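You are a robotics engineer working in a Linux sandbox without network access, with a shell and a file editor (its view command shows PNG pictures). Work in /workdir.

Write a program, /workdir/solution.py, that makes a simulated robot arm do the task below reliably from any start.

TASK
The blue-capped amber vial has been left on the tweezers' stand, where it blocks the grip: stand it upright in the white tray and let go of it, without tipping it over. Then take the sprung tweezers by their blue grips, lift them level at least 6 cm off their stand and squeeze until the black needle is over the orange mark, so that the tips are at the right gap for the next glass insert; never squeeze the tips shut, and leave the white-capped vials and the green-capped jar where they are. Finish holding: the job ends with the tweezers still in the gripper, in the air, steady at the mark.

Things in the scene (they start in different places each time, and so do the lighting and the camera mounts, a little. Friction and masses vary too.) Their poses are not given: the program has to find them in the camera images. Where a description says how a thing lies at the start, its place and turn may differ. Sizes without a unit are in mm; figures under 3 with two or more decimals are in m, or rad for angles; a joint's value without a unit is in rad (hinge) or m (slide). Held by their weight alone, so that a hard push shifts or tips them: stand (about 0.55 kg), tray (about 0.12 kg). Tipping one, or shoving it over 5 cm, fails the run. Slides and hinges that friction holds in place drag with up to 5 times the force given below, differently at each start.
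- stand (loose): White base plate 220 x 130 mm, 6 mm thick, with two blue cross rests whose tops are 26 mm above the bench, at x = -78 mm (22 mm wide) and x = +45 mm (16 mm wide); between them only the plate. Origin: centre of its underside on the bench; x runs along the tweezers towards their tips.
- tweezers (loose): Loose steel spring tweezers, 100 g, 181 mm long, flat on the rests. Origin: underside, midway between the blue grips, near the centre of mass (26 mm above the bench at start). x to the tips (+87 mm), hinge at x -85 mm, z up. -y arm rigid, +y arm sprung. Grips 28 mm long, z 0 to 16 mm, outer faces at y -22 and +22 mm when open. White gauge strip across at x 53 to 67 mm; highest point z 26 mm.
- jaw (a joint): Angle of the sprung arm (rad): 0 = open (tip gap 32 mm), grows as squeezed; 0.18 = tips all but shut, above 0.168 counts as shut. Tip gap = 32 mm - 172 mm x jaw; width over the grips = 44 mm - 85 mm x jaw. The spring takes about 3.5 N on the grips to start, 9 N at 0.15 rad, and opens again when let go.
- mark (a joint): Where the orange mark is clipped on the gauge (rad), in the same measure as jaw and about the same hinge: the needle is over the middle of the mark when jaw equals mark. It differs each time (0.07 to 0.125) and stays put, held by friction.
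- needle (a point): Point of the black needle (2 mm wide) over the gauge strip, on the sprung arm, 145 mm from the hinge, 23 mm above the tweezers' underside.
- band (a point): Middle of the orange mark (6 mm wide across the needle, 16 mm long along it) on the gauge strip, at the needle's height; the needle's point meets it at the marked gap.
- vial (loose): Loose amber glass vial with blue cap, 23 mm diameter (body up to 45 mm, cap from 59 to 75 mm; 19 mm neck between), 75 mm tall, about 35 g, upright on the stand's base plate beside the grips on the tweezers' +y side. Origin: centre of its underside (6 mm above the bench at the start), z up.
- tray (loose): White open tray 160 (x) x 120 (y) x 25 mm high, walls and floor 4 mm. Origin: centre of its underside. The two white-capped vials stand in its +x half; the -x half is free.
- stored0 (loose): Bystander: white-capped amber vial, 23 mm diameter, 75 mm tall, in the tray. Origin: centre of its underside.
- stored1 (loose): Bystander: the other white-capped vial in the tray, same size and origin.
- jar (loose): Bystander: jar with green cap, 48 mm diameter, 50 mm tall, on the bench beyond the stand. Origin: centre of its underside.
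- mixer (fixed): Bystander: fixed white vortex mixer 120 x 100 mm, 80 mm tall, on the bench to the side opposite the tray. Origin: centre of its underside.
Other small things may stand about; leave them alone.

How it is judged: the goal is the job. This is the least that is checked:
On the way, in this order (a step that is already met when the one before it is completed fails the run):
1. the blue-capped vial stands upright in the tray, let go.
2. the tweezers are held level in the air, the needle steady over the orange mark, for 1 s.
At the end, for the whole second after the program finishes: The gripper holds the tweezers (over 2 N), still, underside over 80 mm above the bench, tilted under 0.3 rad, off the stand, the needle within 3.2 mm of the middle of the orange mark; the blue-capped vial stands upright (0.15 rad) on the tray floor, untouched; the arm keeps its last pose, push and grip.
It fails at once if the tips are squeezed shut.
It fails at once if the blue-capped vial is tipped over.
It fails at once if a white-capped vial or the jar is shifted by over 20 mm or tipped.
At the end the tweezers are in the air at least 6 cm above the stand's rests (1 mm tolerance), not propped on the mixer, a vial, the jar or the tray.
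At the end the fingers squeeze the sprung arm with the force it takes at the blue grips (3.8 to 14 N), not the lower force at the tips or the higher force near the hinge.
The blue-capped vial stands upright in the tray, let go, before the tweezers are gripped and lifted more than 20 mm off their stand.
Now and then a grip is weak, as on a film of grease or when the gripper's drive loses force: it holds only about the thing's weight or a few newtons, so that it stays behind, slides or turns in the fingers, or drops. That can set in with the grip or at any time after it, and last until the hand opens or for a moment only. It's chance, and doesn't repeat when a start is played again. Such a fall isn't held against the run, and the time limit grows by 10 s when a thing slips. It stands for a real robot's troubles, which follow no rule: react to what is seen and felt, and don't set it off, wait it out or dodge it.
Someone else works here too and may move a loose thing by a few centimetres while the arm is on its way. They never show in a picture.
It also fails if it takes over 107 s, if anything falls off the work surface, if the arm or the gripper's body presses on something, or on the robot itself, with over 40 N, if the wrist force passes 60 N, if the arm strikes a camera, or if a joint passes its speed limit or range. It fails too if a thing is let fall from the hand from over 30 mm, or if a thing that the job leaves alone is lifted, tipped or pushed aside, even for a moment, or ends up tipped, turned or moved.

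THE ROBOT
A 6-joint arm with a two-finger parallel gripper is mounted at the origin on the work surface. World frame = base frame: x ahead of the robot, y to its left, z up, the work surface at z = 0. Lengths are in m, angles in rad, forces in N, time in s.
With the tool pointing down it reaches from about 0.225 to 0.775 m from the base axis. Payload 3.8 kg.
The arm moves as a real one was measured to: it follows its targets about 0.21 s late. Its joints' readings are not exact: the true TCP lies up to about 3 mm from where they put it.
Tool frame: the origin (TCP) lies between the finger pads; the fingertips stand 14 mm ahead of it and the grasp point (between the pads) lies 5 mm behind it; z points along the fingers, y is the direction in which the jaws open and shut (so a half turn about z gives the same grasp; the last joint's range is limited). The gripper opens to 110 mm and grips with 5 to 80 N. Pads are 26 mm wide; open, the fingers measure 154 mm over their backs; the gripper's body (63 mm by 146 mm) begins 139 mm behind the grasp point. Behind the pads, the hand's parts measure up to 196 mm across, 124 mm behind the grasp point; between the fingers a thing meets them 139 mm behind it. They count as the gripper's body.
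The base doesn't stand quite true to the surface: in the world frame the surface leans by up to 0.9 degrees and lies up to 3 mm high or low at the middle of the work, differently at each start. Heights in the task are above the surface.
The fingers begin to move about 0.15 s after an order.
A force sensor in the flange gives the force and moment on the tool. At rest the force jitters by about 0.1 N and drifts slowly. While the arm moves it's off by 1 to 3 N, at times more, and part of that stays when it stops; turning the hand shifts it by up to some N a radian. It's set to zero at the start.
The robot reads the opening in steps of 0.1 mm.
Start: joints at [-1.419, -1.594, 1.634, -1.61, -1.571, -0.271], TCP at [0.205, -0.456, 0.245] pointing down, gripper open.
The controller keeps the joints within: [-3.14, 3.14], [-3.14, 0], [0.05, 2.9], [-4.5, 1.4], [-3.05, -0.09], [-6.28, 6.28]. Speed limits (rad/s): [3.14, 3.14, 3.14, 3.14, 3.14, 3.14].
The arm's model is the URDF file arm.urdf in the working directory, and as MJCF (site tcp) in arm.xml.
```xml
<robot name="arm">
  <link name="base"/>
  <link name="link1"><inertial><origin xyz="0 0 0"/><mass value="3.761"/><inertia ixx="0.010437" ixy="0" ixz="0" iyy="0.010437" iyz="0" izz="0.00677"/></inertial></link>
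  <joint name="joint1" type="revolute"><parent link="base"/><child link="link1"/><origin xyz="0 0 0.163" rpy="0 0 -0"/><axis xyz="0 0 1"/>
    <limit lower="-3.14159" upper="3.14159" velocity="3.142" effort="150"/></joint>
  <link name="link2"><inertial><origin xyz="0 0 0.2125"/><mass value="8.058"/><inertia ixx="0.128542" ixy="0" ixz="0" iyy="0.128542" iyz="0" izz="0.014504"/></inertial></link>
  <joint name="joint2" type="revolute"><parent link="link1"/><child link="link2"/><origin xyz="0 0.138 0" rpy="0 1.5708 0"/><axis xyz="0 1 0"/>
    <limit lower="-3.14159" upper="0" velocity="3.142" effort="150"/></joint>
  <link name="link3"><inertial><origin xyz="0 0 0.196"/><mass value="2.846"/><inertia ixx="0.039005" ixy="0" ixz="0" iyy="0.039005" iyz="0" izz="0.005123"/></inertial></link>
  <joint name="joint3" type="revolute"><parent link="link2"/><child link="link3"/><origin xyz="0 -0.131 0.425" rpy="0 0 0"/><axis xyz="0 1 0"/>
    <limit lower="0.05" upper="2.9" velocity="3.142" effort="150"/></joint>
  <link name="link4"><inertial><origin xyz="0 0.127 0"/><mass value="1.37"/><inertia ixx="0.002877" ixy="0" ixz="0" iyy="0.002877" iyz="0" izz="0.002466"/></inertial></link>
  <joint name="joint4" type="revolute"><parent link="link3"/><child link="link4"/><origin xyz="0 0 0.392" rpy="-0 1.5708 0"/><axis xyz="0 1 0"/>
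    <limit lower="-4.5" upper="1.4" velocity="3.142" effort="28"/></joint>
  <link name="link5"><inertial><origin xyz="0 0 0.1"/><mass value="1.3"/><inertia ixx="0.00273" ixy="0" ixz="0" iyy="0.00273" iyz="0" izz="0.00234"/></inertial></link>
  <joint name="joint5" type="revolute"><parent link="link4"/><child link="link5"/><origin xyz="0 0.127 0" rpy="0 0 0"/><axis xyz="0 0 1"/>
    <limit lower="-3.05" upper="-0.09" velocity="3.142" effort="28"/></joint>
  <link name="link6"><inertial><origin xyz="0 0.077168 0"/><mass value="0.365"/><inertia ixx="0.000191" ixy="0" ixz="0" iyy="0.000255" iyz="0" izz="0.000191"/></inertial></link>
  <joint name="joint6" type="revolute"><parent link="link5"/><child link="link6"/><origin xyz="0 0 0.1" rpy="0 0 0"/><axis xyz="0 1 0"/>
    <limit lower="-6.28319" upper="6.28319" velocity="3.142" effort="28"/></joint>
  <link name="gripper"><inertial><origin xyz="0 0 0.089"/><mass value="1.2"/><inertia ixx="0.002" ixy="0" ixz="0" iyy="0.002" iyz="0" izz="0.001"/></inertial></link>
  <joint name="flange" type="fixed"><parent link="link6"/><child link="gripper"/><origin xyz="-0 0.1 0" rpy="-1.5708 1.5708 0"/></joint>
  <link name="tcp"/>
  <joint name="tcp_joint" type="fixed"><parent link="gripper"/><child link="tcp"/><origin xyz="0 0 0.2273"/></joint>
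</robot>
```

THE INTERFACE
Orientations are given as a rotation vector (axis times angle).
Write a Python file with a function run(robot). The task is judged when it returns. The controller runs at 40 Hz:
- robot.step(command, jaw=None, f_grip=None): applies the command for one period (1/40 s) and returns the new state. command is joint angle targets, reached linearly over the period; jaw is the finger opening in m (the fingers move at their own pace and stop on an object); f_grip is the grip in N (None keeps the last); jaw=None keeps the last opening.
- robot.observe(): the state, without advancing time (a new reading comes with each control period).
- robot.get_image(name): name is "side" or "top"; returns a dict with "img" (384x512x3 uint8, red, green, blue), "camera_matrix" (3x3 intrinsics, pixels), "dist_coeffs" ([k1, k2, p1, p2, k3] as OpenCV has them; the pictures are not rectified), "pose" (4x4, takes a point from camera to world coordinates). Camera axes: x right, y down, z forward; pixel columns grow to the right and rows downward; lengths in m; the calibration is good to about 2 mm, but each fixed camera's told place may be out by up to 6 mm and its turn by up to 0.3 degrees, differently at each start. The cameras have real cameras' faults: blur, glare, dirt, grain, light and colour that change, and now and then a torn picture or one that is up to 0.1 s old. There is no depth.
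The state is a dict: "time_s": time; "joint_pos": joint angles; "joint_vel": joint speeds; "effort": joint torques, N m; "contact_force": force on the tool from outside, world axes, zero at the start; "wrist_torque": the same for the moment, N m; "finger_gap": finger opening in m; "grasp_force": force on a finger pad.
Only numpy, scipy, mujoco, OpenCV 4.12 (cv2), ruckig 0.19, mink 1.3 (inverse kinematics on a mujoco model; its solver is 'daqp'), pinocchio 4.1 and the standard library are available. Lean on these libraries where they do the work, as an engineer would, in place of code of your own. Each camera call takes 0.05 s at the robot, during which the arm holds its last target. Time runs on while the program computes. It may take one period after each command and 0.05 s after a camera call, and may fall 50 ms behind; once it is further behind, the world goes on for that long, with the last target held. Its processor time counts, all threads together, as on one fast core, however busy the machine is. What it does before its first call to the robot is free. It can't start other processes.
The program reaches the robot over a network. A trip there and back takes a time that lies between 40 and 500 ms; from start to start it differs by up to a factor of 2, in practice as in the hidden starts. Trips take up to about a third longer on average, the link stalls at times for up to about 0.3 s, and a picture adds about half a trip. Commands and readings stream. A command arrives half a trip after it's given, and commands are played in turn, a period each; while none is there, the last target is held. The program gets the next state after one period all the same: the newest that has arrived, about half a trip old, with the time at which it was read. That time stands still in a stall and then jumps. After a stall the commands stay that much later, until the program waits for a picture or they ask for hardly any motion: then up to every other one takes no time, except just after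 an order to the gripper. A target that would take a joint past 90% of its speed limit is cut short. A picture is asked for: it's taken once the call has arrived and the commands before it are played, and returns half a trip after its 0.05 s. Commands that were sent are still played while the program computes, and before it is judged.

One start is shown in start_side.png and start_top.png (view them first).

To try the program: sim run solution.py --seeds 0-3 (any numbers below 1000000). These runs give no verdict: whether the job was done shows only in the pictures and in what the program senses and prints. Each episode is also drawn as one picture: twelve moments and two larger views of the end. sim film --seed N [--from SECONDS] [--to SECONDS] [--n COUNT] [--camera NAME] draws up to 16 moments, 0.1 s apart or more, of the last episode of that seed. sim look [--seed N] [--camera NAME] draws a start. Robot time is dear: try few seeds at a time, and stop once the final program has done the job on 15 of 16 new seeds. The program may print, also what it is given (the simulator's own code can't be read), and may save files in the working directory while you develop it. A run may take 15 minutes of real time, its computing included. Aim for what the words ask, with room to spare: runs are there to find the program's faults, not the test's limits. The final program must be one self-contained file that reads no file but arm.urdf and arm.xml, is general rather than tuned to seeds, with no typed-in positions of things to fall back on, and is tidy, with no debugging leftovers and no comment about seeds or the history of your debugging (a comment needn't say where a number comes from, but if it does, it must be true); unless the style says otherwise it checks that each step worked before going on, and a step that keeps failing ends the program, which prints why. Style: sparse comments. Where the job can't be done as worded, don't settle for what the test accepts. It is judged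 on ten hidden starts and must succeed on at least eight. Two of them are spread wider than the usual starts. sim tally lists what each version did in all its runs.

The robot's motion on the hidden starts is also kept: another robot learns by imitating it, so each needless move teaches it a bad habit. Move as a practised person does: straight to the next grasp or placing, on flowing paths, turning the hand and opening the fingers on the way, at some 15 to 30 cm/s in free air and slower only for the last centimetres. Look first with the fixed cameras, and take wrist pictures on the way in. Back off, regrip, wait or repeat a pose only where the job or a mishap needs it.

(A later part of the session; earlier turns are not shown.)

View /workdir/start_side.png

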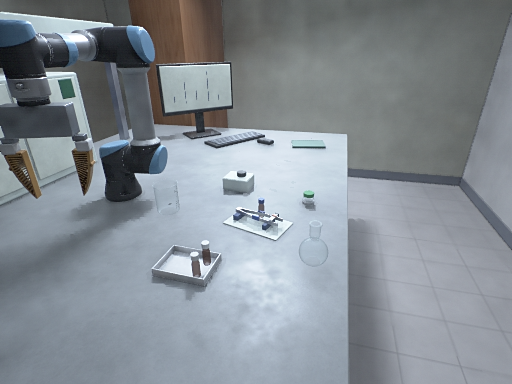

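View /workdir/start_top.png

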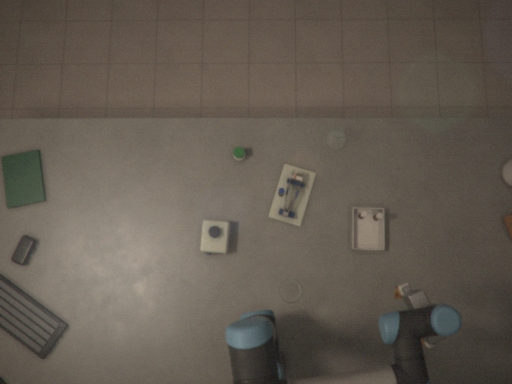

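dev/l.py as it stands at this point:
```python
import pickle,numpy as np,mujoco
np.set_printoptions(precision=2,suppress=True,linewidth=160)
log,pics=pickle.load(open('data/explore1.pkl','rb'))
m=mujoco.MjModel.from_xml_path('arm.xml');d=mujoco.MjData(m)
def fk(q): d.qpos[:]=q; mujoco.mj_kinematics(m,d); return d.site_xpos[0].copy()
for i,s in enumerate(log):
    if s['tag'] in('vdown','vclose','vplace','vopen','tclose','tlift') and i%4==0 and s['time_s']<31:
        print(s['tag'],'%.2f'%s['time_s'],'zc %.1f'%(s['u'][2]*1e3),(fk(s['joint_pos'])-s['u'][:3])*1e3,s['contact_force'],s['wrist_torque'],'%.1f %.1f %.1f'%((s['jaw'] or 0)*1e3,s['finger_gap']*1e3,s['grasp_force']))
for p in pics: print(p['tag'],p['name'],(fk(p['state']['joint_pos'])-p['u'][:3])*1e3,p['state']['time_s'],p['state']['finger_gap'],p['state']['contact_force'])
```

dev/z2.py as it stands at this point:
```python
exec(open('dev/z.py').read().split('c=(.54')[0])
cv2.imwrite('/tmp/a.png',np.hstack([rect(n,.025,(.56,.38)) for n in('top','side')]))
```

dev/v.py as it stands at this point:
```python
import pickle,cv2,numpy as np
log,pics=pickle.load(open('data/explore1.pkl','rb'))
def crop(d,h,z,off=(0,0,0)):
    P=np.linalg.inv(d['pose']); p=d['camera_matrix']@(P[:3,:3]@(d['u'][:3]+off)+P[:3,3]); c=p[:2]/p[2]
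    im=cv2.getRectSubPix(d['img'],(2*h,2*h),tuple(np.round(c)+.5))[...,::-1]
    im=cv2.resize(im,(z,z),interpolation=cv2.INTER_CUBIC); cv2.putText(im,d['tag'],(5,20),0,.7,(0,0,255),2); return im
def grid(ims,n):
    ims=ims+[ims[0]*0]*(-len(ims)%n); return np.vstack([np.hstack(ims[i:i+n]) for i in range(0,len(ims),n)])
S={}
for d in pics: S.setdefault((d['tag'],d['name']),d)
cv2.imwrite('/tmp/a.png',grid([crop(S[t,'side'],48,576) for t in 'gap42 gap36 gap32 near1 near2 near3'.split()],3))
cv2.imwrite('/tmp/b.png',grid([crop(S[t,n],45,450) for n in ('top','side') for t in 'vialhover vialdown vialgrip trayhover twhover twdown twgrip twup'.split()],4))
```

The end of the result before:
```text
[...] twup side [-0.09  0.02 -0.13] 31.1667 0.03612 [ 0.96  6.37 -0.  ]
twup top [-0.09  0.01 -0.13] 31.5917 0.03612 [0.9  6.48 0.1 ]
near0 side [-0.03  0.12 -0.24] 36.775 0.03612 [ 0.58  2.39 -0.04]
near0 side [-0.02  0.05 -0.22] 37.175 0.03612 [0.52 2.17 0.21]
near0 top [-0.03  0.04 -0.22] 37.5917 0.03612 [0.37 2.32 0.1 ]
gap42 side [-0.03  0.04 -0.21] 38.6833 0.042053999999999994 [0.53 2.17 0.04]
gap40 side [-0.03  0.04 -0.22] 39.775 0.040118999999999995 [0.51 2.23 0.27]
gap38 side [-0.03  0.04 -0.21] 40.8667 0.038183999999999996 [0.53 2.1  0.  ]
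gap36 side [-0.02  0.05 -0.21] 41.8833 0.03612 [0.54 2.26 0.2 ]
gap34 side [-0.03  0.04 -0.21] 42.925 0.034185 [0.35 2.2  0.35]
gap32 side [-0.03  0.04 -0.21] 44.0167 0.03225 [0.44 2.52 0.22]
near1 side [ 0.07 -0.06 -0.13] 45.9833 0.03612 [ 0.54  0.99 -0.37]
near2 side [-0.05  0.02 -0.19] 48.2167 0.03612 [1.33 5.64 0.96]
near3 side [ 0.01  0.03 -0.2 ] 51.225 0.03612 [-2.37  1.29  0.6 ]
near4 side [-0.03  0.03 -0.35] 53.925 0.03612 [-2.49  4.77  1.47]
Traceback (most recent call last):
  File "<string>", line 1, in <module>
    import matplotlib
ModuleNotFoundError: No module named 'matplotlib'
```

```bash
cd /workdir; cat > dev/g.py <<'E'
import pickle,cv2,numpy as np,mujoco
log,pics=pickle.load(open('data/explore1.pkl','rb'))
m=mujoco.MjModel.from_xml_path('arm.xml');dd=mujoco.MjData(m)
def fk(q): dd.qpos[:]=q; mujoco.mj_kinematics(m,dd); return dd.site_xpos[0].copy(),dd.site_xmat[0].reshape(3,3).copy()
S={}
for d in pics: S.setdefault((d['tag'],d['name']),d)
def rect(d,o,a,b,ra,rb,res):
    A,B=np.meshgrid(np.arange(*ra,res),np.arange(*rb,res)); W=o+(A[...,None]*a+B[...,None]*b)*1e-3
    P=np.linalg.inv(d['pose']); p=W.reshape(-1,3)@P[:3,:3].T+P[:3,3]
    uv=cv2.projectPoints(p,np.zeros(3),np.zeros(3),d['camera_matrix'],d['dist_coeffs'])[0].reshape(*A.shape,2).astype(np.float32)
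    im=cv2.remap(d['img'],uv,None,cv2.INTER_CUBIC)[...,::-1].copy()
    for v in range(-300,300,20):
        x=int((v-ra[0])/res); y=int((v-rb[0])/res)
        im[::4,x:x+1]=(0,255,0) if x>=0 else im[::4,x:x+1]
        if y>=0: im[y:y+1,::4]=(0,255,0)
        cv2.putText(im,str(v),(x+2,12),0,.4,(0,0,255)); cv2.putText(im,str(v),(2,y-2),0,.4,(0,0,255))
    return im
o=[]
for t in('near4','near1'):
    d=S[t,'side']; p,R=fk(d['state']['joint_pos']); o.append(rect(d,p-R[:,0]*.013,R[:,1],R[:,2],(-100,100),(-240,30),.25))
cv2.imwrite('/tmp/a.png',np.hstack(o))
o=[]
from scipy.spatial.transform import Rotation as Rot
for t,z in(('near1',.010),('near1',.018),('gap42',.010),('gap42',.018),('near2',.010),('near3',.010)):
    d=S[t,'side']; p,R=fk(d['state']['joint_pos']); R=R@Rot.from_euler('y',np.pi-.35).inv().as_matrix()
    o.append(rect(d,p+R[:,2]*z,R[:,0],-R[:,1],(-105,100),(-45,45),.23))
cv2.imwrite('/tmp/b.png',np.vstack([np.hstack(o[i:i+2]) for i in(0,2,4)]))
E
python dev/g.py
```

View /tmp/a.png

View /tmp/b.png

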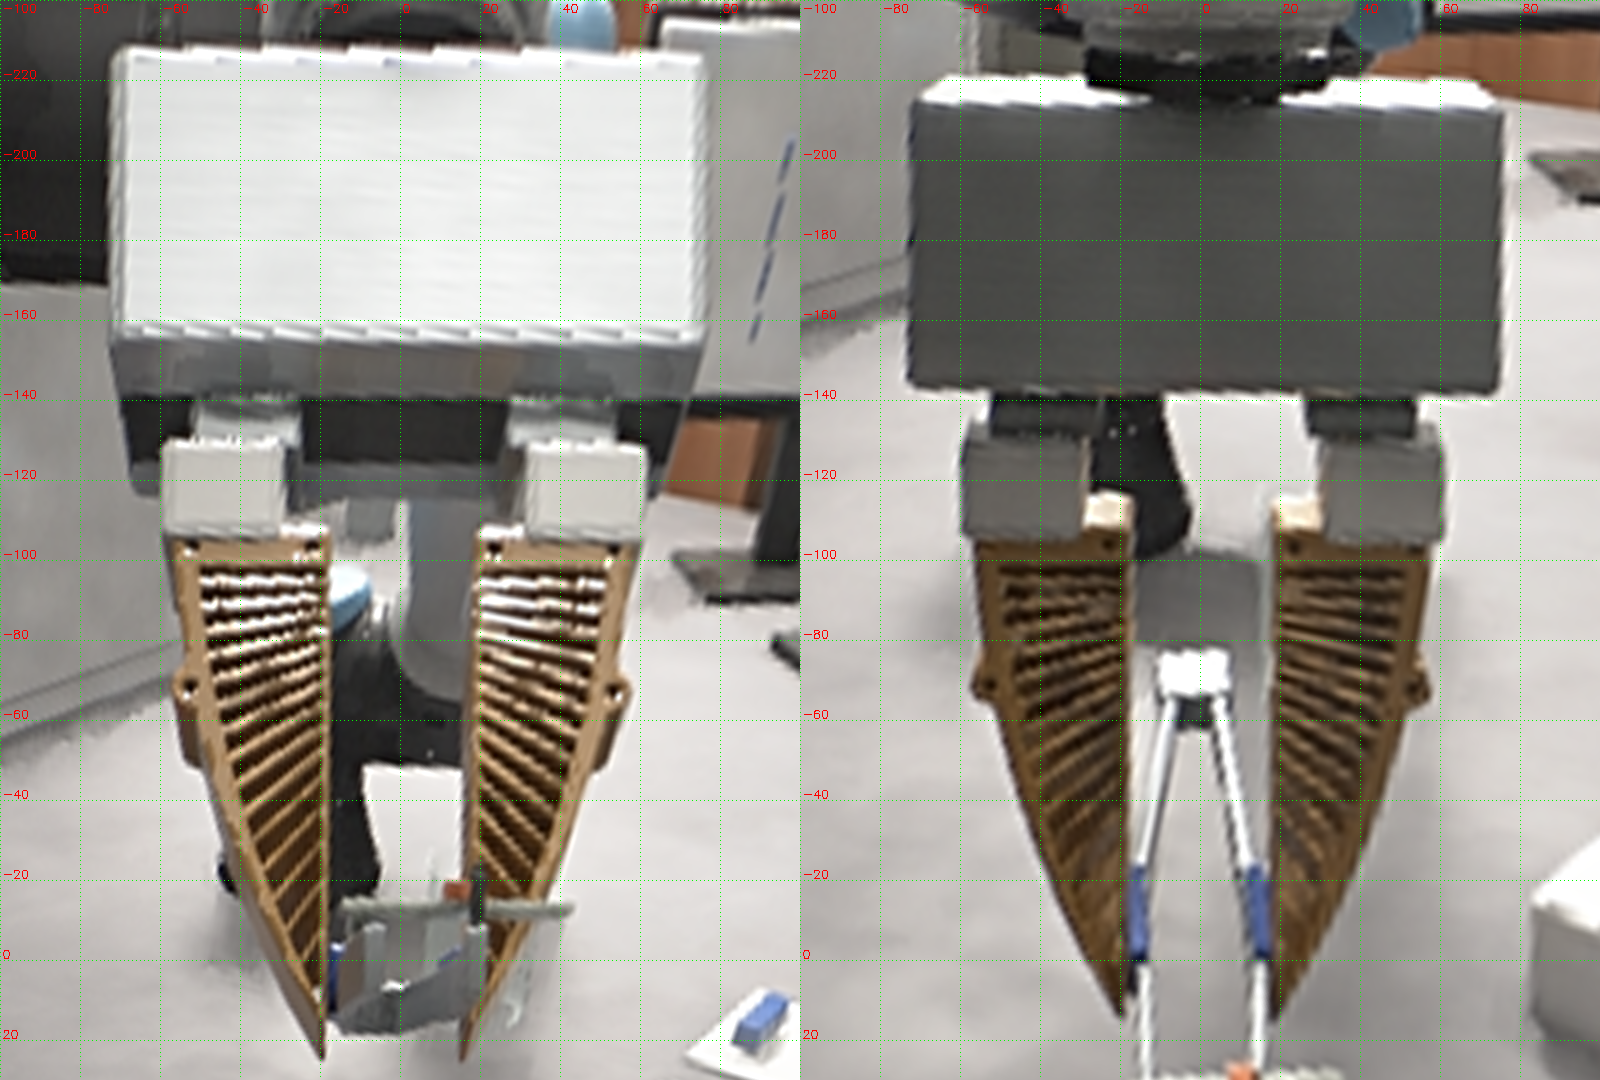

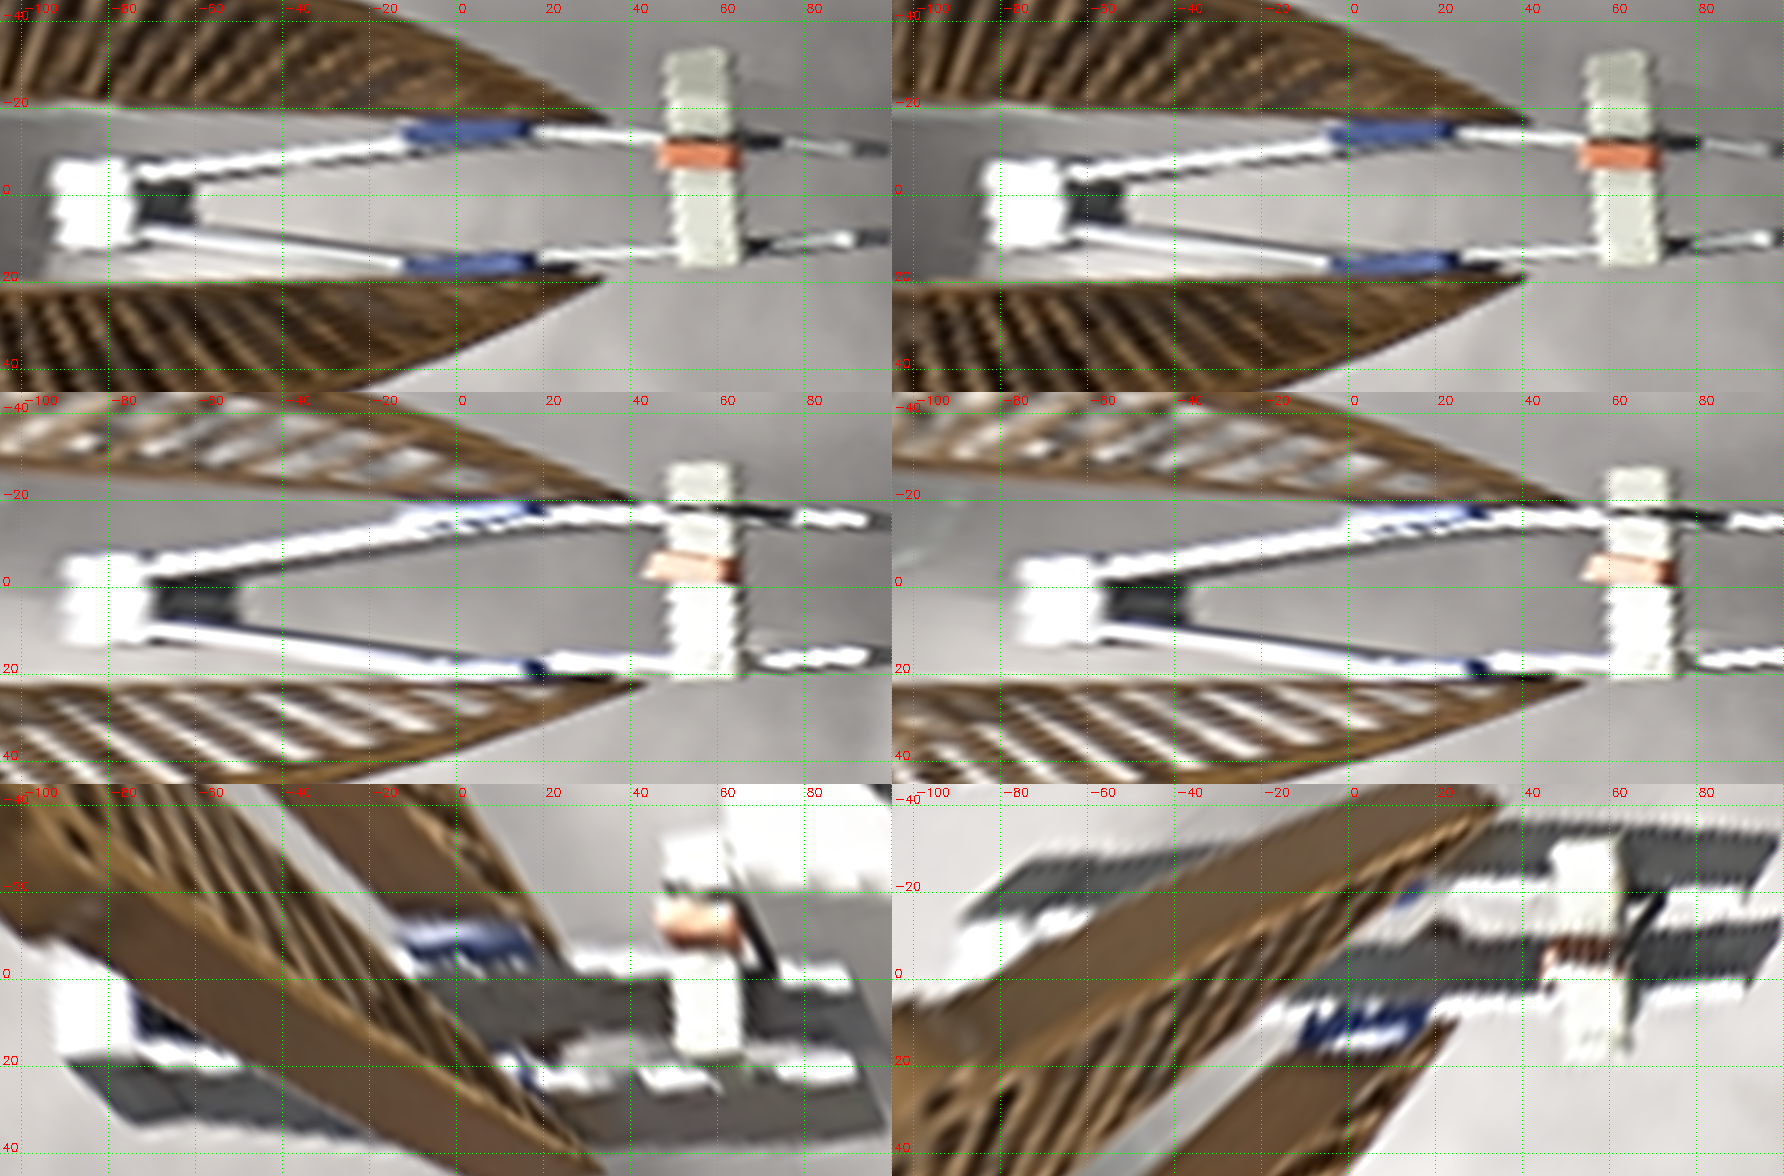

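```bash
cd /workdir; cat > dev/vis.py <<'E'
import cv2
import numpy as np
from scipy.spatial.transform import Rotation

cv2.setNumThreads(1)
MM = 1e-3

# ---------------------------------------------------------------- shapes (mm)

HINGE = np.array([-85.0, 0.0, 0.0])
REST_TOP, PLATE_TOP, TRAY_FLOOR = 26 * MM, 6 * MM, 4 * MM

# Rough colours, the bench being 1; each picture's own colours are fitted.
PAINT = {
    'bench': (1, 1, 1), 'plate': (1.4, 1.4, 1.4), 'rest': (.4, .5, .85), 'steel': (.8, .8, .8),
    'block': (1, 1, 1), 'grip': (.45, .55, 1.1), 'strip': (1.3, 1.3, 1.25), 'mark': (1.4, .8, .5),
    'needle': (.25, .25, .25), 'cap': (.45, .6, 1.2), 'amber': (.6, .38, .3), 'floor': (1.3, 1.3, 1.3),
    'wall': (1.2, 1.2, 1.2), 'lid': (1.3, 1.3, 1.3), 'stored': (.6, .38, .3), 'finger': (.75, .52, .3),
    'mount': (.9, .9, .9)}
LABEL = {name: 2 * i for i, name in enumerate(PAINT)}
TO_YCC = np.array([[1 / 3, 1 / 3, 1 / 3], [-.5, 0, .5], [1 / 3, -2 / 3, 1 / 3]], np.float32)
ROUGH = np.repeat(list(PAINT.values()), 2, 0) @ TO_YCC.T


def prism(outline, lo, hi, paint):
    return np.array([(*p, z) for z in (lo, hi) for p in outline], float), LABEL[paint]


def box(x0, x1, y0, y1, lo, hi, paint):
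    return prism([(x0, y0), (x1, y0), (x1, y1), (x0, y1)], lo, hi, paint)


def bar(a, b, width, lo, hi, paint):
    a, b = np.array(a, float), np.array(b, float)
    n = (b - a)[::-1] * (-1, 1) * width / 2 / np.linalg.norm(b - a)
    return prism([a - n, b - n, b + n, a + n], lo, hi, paint)


def ring(radius, n=12):
    a = np.arange(n) * 2 * np.pi / n
    return radius * np.c_[np.cos(a), np.sin(a)]


def swung(solids, angle):
    c, s = np.cos(angle), np.sin(angle)
    return [((v - HINGE) @ [[c, -s, 0], [s, c, 0], [0, 0, 1]] + HINGE, k) for v, k in solids]


def vial_shape(body, cap):
    return [prism(ring(11.5), 0, 47, body), prism(ring(9.5), 47, 59, body), prism(ring(10.7), 59, 75, cap)]

G = dict(bx0=-94, bx1=-75, by=10, bz=15, ry0=5.5, ry1=18, rx1=-10, fy0=19.5, fy1=17.3, w=2.5, az=14, gw=4.5, ga=1.3,
         sy0=-18, sy1=32, sz=19, mz=21.5, ny=17.8, nz=24, nx0=54, px=71, my=17.8,r0=29,r1=34,cx=0)
def shapes():
    global STAND,BLOCK,RIGID,SPRUNG,STRIP,MARK,NEEDLE
    g = type('g',(),G)
    STAND = [box(-110, 110, -65, 65, 0, 6, 'plate'), box(-89, -67, -g.r0, g.r0, 6, 26, 'rest'),
             box(37, 53, -g.r1, g.r1, 6, 26, 'rest')]
    BLOCK = [box(g.bx0, g.bx1, -g.by, g.by, 0, g.bz, 'block')]
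    RIGID = [bar((g.bx1, -g.ry0), (g.rx1, -g.ry1), g.w, 0, g.az, 'steel'), bar((10, -g.fy0), (87, -g.fy1), g.w, 0, g.az, 'steel'),
             box(-14, 14, -22, -22+g.gw, 0, 16, 'grip')]
    SPRUNG = [bar((g.bx1, g.ry0), (g.rx1, g.ry1), g.w, 0, g.az, 'steel'), bar((10, g.fy0), (87, g.fy1), g.w, 0, g.az, 'steel'),
              bar((-14+g.cx, 22-g.gw/2-g.ga), (14+g.cx, 22-g.gw/2+g.ga), g.gw, 0, 16, 'grip')]
    STRIP = [box(53, 67, g.sy0, g.sy1, g.sz-1.5, g.sz, 'strip')]
    MARK = [box(52, 68, g.ny-3, g.ny+3, g.sz, g.mz, 'mark')]
    NEEDLE = [box(g.px-1.5, g.px+1.5, g.ny-1.2, g.ny+1.2, g.az, g.nz, 'needle'), box(g.nx0, g.px, g.ny-1, g.ny+1, g.nz-1.5, g.nz, 'needle')]
shapes()
VIAL, STORED = vial_shape('amber', 'cap'), vial_shape('stored', 'lid')
TRAY = [box(-80, 80, -60, 60, 0, 4, 'floor')]
WALLS = [box(-80, -76, -60, 60, 0, 25, 'wall'), box(76, 80, -60, 60, 0, 25, 'wall'),
         box(-80, 80, -60, -56, 0, 25, 'wall'), box(-80, 80, 56, 60, 0, 25, 'wall')]
# A finger's axes: out from the pad, along the finger, across the pad.
FINGER = [prism([(0, 14), (1.5, 14), (10, 0), (19, -20), (27, -40), (33, -60), (37, -80), (39, -106), (0, -106)],
                -13, 13, 'finger'), box(12, 42, -130, -106, -14, 14, 'mount')]
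BODY = box(-32, 32, -73, 73, -215, -144, 'mount')[0] * MM


def turn(pose):
    return Rotation.from_euler('ZYX', pose[3:6]).as_matrix()


def placed(solids, origin, R):
    return [(v @ (R.T * MM) + origin, k) for v, k in solids]


def groups(name, scene, view):
    """A thing as (point that gives the drawing order, solids) pairs; None is drawn first."""
    if name == 'hand':
        p, R = view.tcp
        pads = [(p + s * R[:, 1] * view.gap / 2, np.c_[s * R[:, 1], R[:, 2], R[:, 0]]) for s in (-1, 1)]
        return [(o - 10 * MM * R[:, 2], placed(FINGER, o, axes)) for o, axes in pads]
    p, R = scene[name][:3], turn(scene[name])
    if name == 'stand':
        return [(None, placed(STAND, p, R))]
    if name == 'tray':
        return [(None, placed(TRAY, p, R))] + [(w[0].mean(0), [w]) for w in placed(WALLS, p, R)]
    if name == 'tweezers':
        jaw, mark = scene['gauge']
        parts = BLOCK + swung(SPRUNG, jaw) + RIGID + STRIP + swung(MARK, mark) + swung(NEEDLE, jaw)
        return [(p + 8 * MM * R[:, 2], placed(parts, p, R))]
    return [(p + 45 * MM * R[:, 2], placed(VIAL if name == 'vial' else STORED, p, R))]


# ---------------------------------------------------------------- pictures

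class View:
    """One picture, white-balanced, with the arm's pose when it was taken."""

    def __init__(self, name, shot, tcp, links, gap):
        self.name, self.tcp, self.gap = name, tcp, gap
        self.K, self.dist = np.array(shot['camera_matrix']), np.array(shot['dist_coeffs'])
        pose = np.array(shot['pose'])
        self.R, self.eye = pose[:3, :3], pose[:3, 3]
        rgb = shot['img'].astype(np.float32)
        h, w = rgb.shape[:2]
        rgb /= np.median(rgb[h // 3:3 * h // 4:3, w // 4:3 * w // 4:3], (0, 1)).astype(np.float32) + 1
        self.img = cv2.GaussianBlur(cv2.transform(rgb, TO_YCC), (0, 0), .6)
        hidden = np.zeros((h, w), np.uint8)
        cv2.fillConvexPoly(hidden, cv2.convexHull(self.project(BODY @ tcp[1].T + tcp[0]).round().astype(np.int32)), 1)
        for a, b, radius in links:
            ends = self.project(np.array([a, b])).round().astype(int).tolist()
            depth = min((a - self.eye) @ self.R[:, 2], (b - self.eye) @ self.R[:, 2])
            cv2.line(hidden, *ends, 1, int(2 * radius * self.K[0, 0] / depth))
        self.hidden = hidden

    def project(self, points, shift=(0, 0)):
        c = (points - self.eye) @ self.R
        xy = c[..., :2] / c[..., 2:]
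        x, y = xy[..., :1], xy[..., 1:]
        k1, k2, p1, p2, k3 = self.dist
        r2 = x * x + y * y
        xy = xy * (1 + r2 * (k1 + r2 * (k2 + r2 * k3)) + 2 * (p1 * y + p2 * x)) + r2 * (p2, p1)
        return xy * self.K[[0, 1], [0, 1]] + self.K[:2, 2] + shift

    def free(self, shift):
        moved = cv2.warpAffine(self.hidden, np.float32([[1, 0, shift[0]], [0, 1, shift[1]]]), self.hidden.shape[::-1])
        return 1 - cv2.dilate(moved, np.ones((3, 3), np.uint8)).astype(np.float32)


class Patch:
    """The part of a view around some things, compared with a drawing of them."""
    FINE = 4

    def __init__(self, view, scene, focus, things):
        self.view, self.things = view, things
        shift = scene[view.name][:2]
        uv = view.project(np.vstack([v for n in focus for _, g in groups(n, scene, view) for v, _ in g]), shift)
        limit = view.img.shape[1::-1]
        self.lo = np.clip(uv.min(0) - 5, 0, np.subtract(limit, 8)).astype(int)
        hi = np.clip(uv.max(0) + 6, self.lo + 8, limit).astype(int)
        window = np.s_[self.lo[1]:hi[1], self.lo[0]:hi[0]]
        self.img, self.free = view.img[window], view.free(shift)[window]
        self.size = tuple((hi - self.lo).tolist())
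        self.cache = {}
        self.weight = self.free.copy()
        self.gain = np.ones_like(self.free)

    def outlines(self, name, scene):
        key = (name, *scene[self.view.name][:2], *scene.get(name, ()), *(scene['gauge'] if name == 'tweezers' else ()))
        if key not in self.cache:
            self.cache[key] = out = []
            for anchor, solids in groups(name, scene, self.view):
                points = np.vstack([v for v, _ in solids])
                uv = self.view.project(points, scene[self.view.name][:2])
                uv = (((uv - self.lo + .5) * self.FINE - .5) * 16).round().astype(np.int32)
                polygons, i = [], 0
                for v, label in solids:
                    n = len(v) // 2
                    far_end = (v[n] - v[0]) @ (self.view.eye - v[0]) > 0
                    polygons += [(cv2.convexHull(uv[i:i + 2 * n]), label + 1),
                                 (uv[i + n:i + 2 * n] if far_end else uv[i:i + n], label)]
                    i += 2 * n
                out.append((np.inf if anchor is None else np.linalg.norm(anchor - self.view.eye), polygons))
        return self.cache[key]

    def labels(self, scene):
        canvas = np.zeros((self.size[1] * self.FINE, self.size[0] * self.FINE), np.uint8)
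        for _, polygons in sorted((g for n in self.things for g in self.outlines(n, scene)), key=lambda g: -g[0]):
            for polygon, label in polygons:
                cv2.fillConvexPoly(canvas, polygon, label, cv2.LINE_8, 4)
        return canvas

    def blurred(self, img, scene):
        return cv2.GaussianBlur(img, (9, 9), max(scene[self.view.name][2], .4))

    def draw(self, scene):
        fine = cv2.LUT(cv2.merge([self.labels(scene)] * 3), self.table)
        return self.blurred(cv2.resize(fine, self.size, interpolation=cv2.INTER_AREA), scene)

    def compare(self, scene):
        """Fits colours and shading; returns the residual and its weights."""
        labels, (w, h), n = self.labels(scene), self.size, len(ROUGH)
        pixel = np.arange(h * self.FINE)[:, None] // self.FINE * w + np.arange(w * self.FINE) // self.FINE
        used = np.flatnonzero(np.bincount(labels.ravel(), minlength=n) + (np.arange(n) == 0))
        index = np.zeros(n, int)
        index[used] = np.arange(len(used))
        cover = np.bincount((pixel * len(used) + index[labels]).ravel(), minlength=h * w * len(used))
        cover = self.blurred(cover.reshape(h, w, -1).astype(np.float32) / self.FINE ** 2, scene).reshape(h, w, -1)
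        near = cv2.dilate((cover[..., 0] < .9).astype(np.uint8), np.ones((5, 5), np.uint8)) * self.free
        A = cover.reshape(h * w, -1)
        for _ in range(2):
            weight = self.weight * near
            seen = self.img / self.gain[..., None]
            Aw = A.T * weight.ravel()
            colours = np.linalg.solve(Aw @ A + .1 * np.eye(len(used)), Aw @ seen.reshape(-1, 3) + .1 * ROUGH[used])
            drawn = (A @ colours).reshape(h, w, 3).astype(np.float32)
            light = [cv2.GaussianBlur(self.weight * a[..., 0], (0, 0), 4) + 1e-3 for a in (self.img, drawn)]
            self.gain = np.clip(light[0] / light[1], .3, 2)
            residual = self.img / self.gain[..., None] - drawn
            spread = np.sqrt(np.tensordot(weight, residual ** 2, 2) / (weight.sum() + 1)) + .003
            self.weight = (self.free / (1 + ((residual / spread) ** 2).sum(2) / 25)).astype(np.float32)
        self.table = np.zeros((256, 1, 3), np.float32)
        self.table[used, 0] = colours
        self.area = np.zeros(n)
        self.area[used] = A.T @ self.free.ravel()
        return residual, np.sqrt(self.weight * near)[..., None] / spread


STEP = {'top': (.25, .25, .1), 'side': (.25, .25, .1), 'gauge': (.008, .008), 'vial': (MM,) * 3 + (.03,) * 3}
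LINKED = 3  # neighbouring pixels' errors are not independent


def fit(views, scene, doubt, focus, things, rounds=5):
    """Refines the scene's entries named in doubt (prior spreads; 0 is fixed). Returns patches and spreads."""
    patches = [Patch(v, scene, focus, things) for v in views]
    free = [(name, i) for name, spreads in doubt.items() for i, s in enumerate(spreads) if s]
    prior = np.array([doubt[name][i] for name, i in free])
    steps = np.array([STEP.get(name, (MM,) * 3 + (.015,) * 3)[i] for name, i in free])
    moved = np.zeros(len(free))
    slopes = {}
    for count in range(rounds):
        H, g = np.diag(prior ** -2.), -moved / prior ** 2
        for patch in patches:
            residual, weight = patch.compare(scene)
            if count % 2 == 0:
                slopes[patch] = np.zeros((len(free), residual.size), np.float32)
                for row, (name, i), step in zip(slopes[patch], free, steps):
                    if name in ('top', 'side') and name != patch.view.name:
                        continue
                    nudge = np.eye(len(scene[name]))[i] * step
                    more, less = (patch.draw({**scene, name: scene[name] + d}) for d in (nudge, -nudge))
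                    row[:] = (more - less).ravel() / (2 * step)
            weight = (weight / LINKED).ravel()
            J = slopes[patch] * weight
            H += J @ J.T
            g += J @ (residual.ravel() * weight)
        change = np.clip(np.linalg.solve(H, g), -4 * steps, 4 * steps)
        moved += change
        for (name, i), d in zip(free, change):
            scene[name][i] += d
        if np.all(abs(change) < .15 * steps):
            break
    return patches, dict(zip(free, np.sqrt(np.diag(np.linalg.inv(H)))))
E
cat > dev/util.py <<'E'
import pickle,cv2,numpy as np,mujoco,sys,time
sys.path.insert(0,'/workdir/dev'); sys.path.insert(0,'/workdir')
np.set_printoptions(precision=3,suppress=True,linewidth=170)
m=mujoco.MjModel.from_xml_path('arm.xml');dd=mujoco.MjData(m)
def mkview(V,d,state=None):
    s=state or d['state']; dd.qpos[:]=s['joint_pos']; mujoco.mj_kinematics(m,dd)
    p,R=dd.site_xpos[0].copy(),dd.site_xmat[0].reshape(3,3).copy(); x=dd.xpos.copy()
    links=[(x[2],x[3]+x[2]-x[1],.06),(x[3],x[4],.06),(x[4],x[5],.055),(x[5],x[6],.055),(x[6]-.02*R[:,2],x[7]-.035*R[:,2],.047)]
    return V.View(d['name'],d,(p,R),links,s['finger_gap'])
def show(V,patches,scene,H=420):
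    out=[]
    inv=np.linalg.inv(V.TO_YCC)
    for p in patches:
        p.compare(scene); a=p.img/p.gain[...,None]; b=p.draw(scene); fr=(.4+.6*p.free)[...,None]
        r=(a-b)*[1,3,3]; r[...,0]+=.8
        z=min(H/a.shape[0],H/a.shape[1])
        row=[cv2.resize(np.clip((x@inv.T)*150*f,0,255).astype(np.uint8)[...,::-1].copy(),None,fx=z,fy=z,interpolation=cv2.INTER_CUBIC) for x,f in((a,1),(b,fr),(r,fr))]
        out.append(np.hstack([cv2.copyMakeBorder(x,0,H-x.shape[0],0,H-x.shape[1],0) for x in row]))
    return out
E
cat > dev/cal1.py <<'E'
from util import *
import vis as V
from scipy.spatial.transform import Rotation as Rot
log,pics=pickle.load(open('data/explore1.pkl','rb'))
S={}
for d in pics: S.setdefault((d['tag'],d['name']),d)
tags='gap42 gap40 gap38 gap36 gap34 gap32 near1 near2 near3 near4'.split()
views=[];scenes=[]
for t in tags:
    v=mkview(V,S[t,'side']); p,R=v.tcp; R=R@Rot.from_euler('y',np.pi-.35).inv().as_matrix()
    sc={'side':np.array([0,0,.7]),'tweezers':np.r_[p-.004*R[:,2],Rot.from_matrix(R).as_euler('ZYX')],'gauge':np.array([(44-v.gap*1e3)/85,.115])}
    V.fit([v],sc,{'side':(2,2,.2)},['hand'],['hand'],8)
    views.append(v);scenes.append(sc)
def go():
  P=[]
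  for t,v,sc in zip(tags,views,scenes):
    ps,sd=V.fit([v],sc,{'tweezers':(.003,)*3+(.05,)*3,'gauge':(.02,.02)},['tweezers'],['hand','tweezers'],6); P+=ps
    R=v.tcp[1]@Rot.from_euler('y',np.pi-.35).inv().as_matrix()
    print(t,sc['side'],(sc['tweezers'][:3]-v.tcp[0])@R*1e3,Rot.from_matrix(R.T@V.turn(sc['tweezers'])).as_euler('ZYX'),'gap %.1f'%(v.gap*1e3),sc['gauge'],'%.3f'%((44-v.gap*1e3)/85))
  return P
keys=[k for k in V.G if k not in('r0','r1','my')]; G0=dict(V.G)
for it in range(7):
    P=go(); H=np.eye(len(keys))/2**2; g=np.array([(G0[k]-V.G[k])/4 for k in keys])
    for p,sc in zip(P,scenes):
        r,w=p.compare(sc); w=w.ravel()/3; J=[]
        for k in keys:
            o=[]
            for d in(.5,-.5):
                V.G[k]+=d;V.shapes();p.cache={};o.append(p.draw(sc));V.G[k]-=d
            J.append((o[0]-o[1]).ravel()*w)
        V.shapes();p.cache={};J=np.array(J);H+=J@J.T;g+=J@(r.ravel()*w)
    for k,d in zip(keys,np.linalg.solve(H,g)): V.G[k]+=d
    V.shapes(); print({k:round(float(v),1) for k,v in V.G.items()})
P=go()
ims=[show(V,[p],sc,300)[0] for p,sc in zip(P,scenes)]
cv2.imwrite('/tmp/a.png',np.vstack([np.hstack([ims[i],ims[j]]) for i,j in((0,3),(5,6),(7,8),(9,4))]))
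E
time python dev/cal1.py | tail -34
```

View /tmp/a.png

```text
near4 [0.592 1.197 0.827] [-4.857  1.957 -5.538] [-0.039 -0.022 -0.069] gap 36.1 [0.101 0.153] 0.093
{'bx0': -94.2, 'bx1': -77.1, 'by': 9.4, 'bz': 13.6, 'ry0': 7.3, 'ry1': 17.3, 'rx1': -10.1, 'fy0': 18.3, 'fy1': 17.3, 'w': 3.0, 'az': 12.5, 'gw': 4.7, 'ga': 0.5, 'sy0': -20.7, 'sy1': 28.6, 'sz': 19.1, 'mz': 22.0, 'ny': 18.3, 'nz': 24.6, 'nx0': 56.3, 'px': 70.2, 'my': 17.8, 'r0': 29.0, 'r1': 34.0, 'cx': 1.1}
gap42 [ 0.089 -0.021  0.471] [ 1.595 -0.761 -5.579] [ 0.028 -0.003  0.002] gap 42.1 [0.016 0.102] 0.023
gap40 [ 0.1   -0.075  0.484] [ 1.566  0.207 -5.525] [ 0.037 -0.003  0.008] gap 40.1 [0.036 0.1  ] 0.046
gap38 [ 0.079 -0.08   0.488] [ 1.439  1.137 -5.369] [ 0.047 -0.001  0.007] gap 38.2 [0.058 0.1  ] 0.068
gap36 [ 0.096 -0.053  0.491] [ 1.401  2.338 -5.34 ] [0.059 0.001 0.02 ] gap 36.1 [0.081 0.148] 0.093
gap34 [ 0.082 -0.076  0.491] [ 1.156  3.526 -5.366] [0.069 0.002 0.027] gap 34.2 [0.102 0.18 ] 0.115
gap32 [ 0.048 -0.055  0.499] [ 1.24   4.901 -5.006] [0.066 0.006 0.03 ] gap 32.2 [0.191 0.155] 0.138
near1 [ 0.138 -0.051  0.753] [ -7.353   2.224 -13.151] [0.055 0.016 0.005] gap 36.1 [0.076 0.098] 0.093
near2 [-0.197  0.012  0.931] [-1.066 -0.052 -6.976] [ 0.05   0.01  -0.006] gap 36.1 [0.082 0.085] 0.093
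near3 [ 0.127 -0.585  0.865] [-1.123  3.762 -8.496] [ 0.063 -0.011  0.007] gap 36.1 [0.077 0.108] 0.093
near4 [0.592 1.197 0.827] [-4.838  1.898 -5.492] [-0.04  -0.022 -0.069] gap 36.1 [0.1   0.152] 0.093
{'bx0': -94.3, 'bx1': -77.2, 'by': 9.5, 'bz': 13.4, 'ry0': 7.3, 'ry1': 17.4, 'rx1': -10.2, 'fy0': 18.2, 'fy1': 17.4, 'w': 3.1, 'az': 12.3, 'gw': 4.8, 'ga': 0.5, 'sy0': -21.4, 'sy1': 27.9, 'sz': 19.1, 'mz': 22.1, 'ny': 18.2, 'nz': 24.7, 'nx0': 56.6, 'px': 70.0, 'my': 17.8, 'r0': 29.0, 'r1': 34.0, 'cx': 1.0}
gap42 [ 0.089 -0.021  0.471] [ 1.37  -0.726 -5.711] [ 0.028 -0.003 -0.002] gap 42.1 [0.016 0.103] 0.023
gap40 [ 0.1   -0.075  0.484] [ 1.27   0.237 -5.693] [ 0.038 -0.002  0.005] gap 40.1 [0.037 0.101] 0.046
gap38 [ 0.079 -0.08   0.488] [ 1.128  1.209 -5.567] [ 0.048 -0.001  0.005] gap 38.2 [0.059 0.101] 0.068
gap36 [ 0.096 -0.053  0.491] [ 1.533  2.242 -5.237] [0.059 0.001 0.011] gap 36.1 [0.081 0.146] 0.093
gap34 [ 0.082 -0.076  0.491] [ 1.251  3.529 -5.258] [0.069 0.003 0.026] gap 34.2 [0.102 0.181] 0.115
gap32 [ 0.048 -0.055  0.499] [ 0.938  4.876 -5.133] [0.067 0.007 0.021] gap 32.2 [0.191 0.153] 0.138
near1 [ 0.138 -0.051  0.753] [ -8.185   2.235 -13.992] [0.056 0.019 0.004] gap 36.1 [0.075 0.099] 0.093
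near2 [-0.197  0.012  0.931] [-1.419  0.606 -7.459] [ 0.049  0.01  -0.01 ] gap 36.1 [0.081 0.087] 0.093
near3 [ 0.127 -0.585  0.865] [-1.809  2.98  -9.055] [ 0.063 -0.01  -0.001] gap 36.1 [0.078 0.11 ] 0.093
near4 [0.592 1.197 0.827] [-4.816  1.871 -5.488] [-0.039 -0.022 -0.069] gap 36.1 [0.1   0.152] 0.093
{'bx0': -94.4, 'bx1': -77.2, 'by': 9.5, 'bz': 13.4, 'ry0': 7.3, 'ry1': 17.4, 'rx1': -10.6, 'fy0': 18.3, 'fy1': 17.4, 'w': 3.2, 'az': 12.2, 'gw': 4.8, 'ga': 0.4, 'sy0': -21.8, 'sy1': 27.6, 'sz': 19.2, 'mz': 22.2, 'ny': 18.2, 'nz': 24.7, 'nx0': 56.7, 'px': 69.9, 'my': 17.8, 'r0': 29.0, 'r1': 34.0, 'cx': 1.0}
gap42 [ 0.089 -0.021  0.471] [ 1.512 -0.689 -5.606] [ 0.028 -0.001 -0.004] gap 42.1 [0.017 0.103] 0.023
gap40 [ 0.1   -0.075  0.484] [ 1.579  0.316 -5.502] [ 0.039 -0.002  0.006] gap 40.1 [0.038 0.101] 0.046
gap38 [ 0.079 -0.08   0.488] [ 1.3    1.251 -5.508] [ 0.049 -0.     0.005] gap 38.2 [0.059 0.101] 0.068
gap36 [ 0.096 -0.053  0.491] [ 1.454  2.244 -5.248] [0.06  0.002 0.009] gap 36.1 [0.082 0.144] 0.093
gap34 [ 0.082 -0.076  0.491] [ 0.855  3.427 -5.59 ] [0.07  0.002 0.017] gap 34.2 [0.102 0.183] 0.115
gap32 [ 0.048 -0.055  0.499] [ 1.496  4.942 -4.707] [0.068 0.007 0.018] gap 32.2 [0.191 0.152] 0.138
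near1 [ 0.138 -0.051  0.753] [ -8.045   2.251 -13.881] [0.057 0.019 0.004] gap 36.1 [0.075 0.1  ] 0.093
near2 [-0.197  0.012  0.931] [-0.201 -0.947 -6.29 ] [ 0.046  0.007 -0.019] gap 36.1 [0.08 0.09] 0.093
near3 [ 0.127 -0.585  0.865] [-0.629  4.471 -7.863] [ 0.067 -0.012 -0.003] gap 36.1 [0.08  0.112] 0.093
near4 [0.592 1.197 0.827] [-4.787  1.859 -5.485] [-0.038 -0.021 -0.07 ] gap 36.1 [0.1   0.152] 0.093

real	0m16.635s
user	0m31.013s
sys	0m0.328s
```

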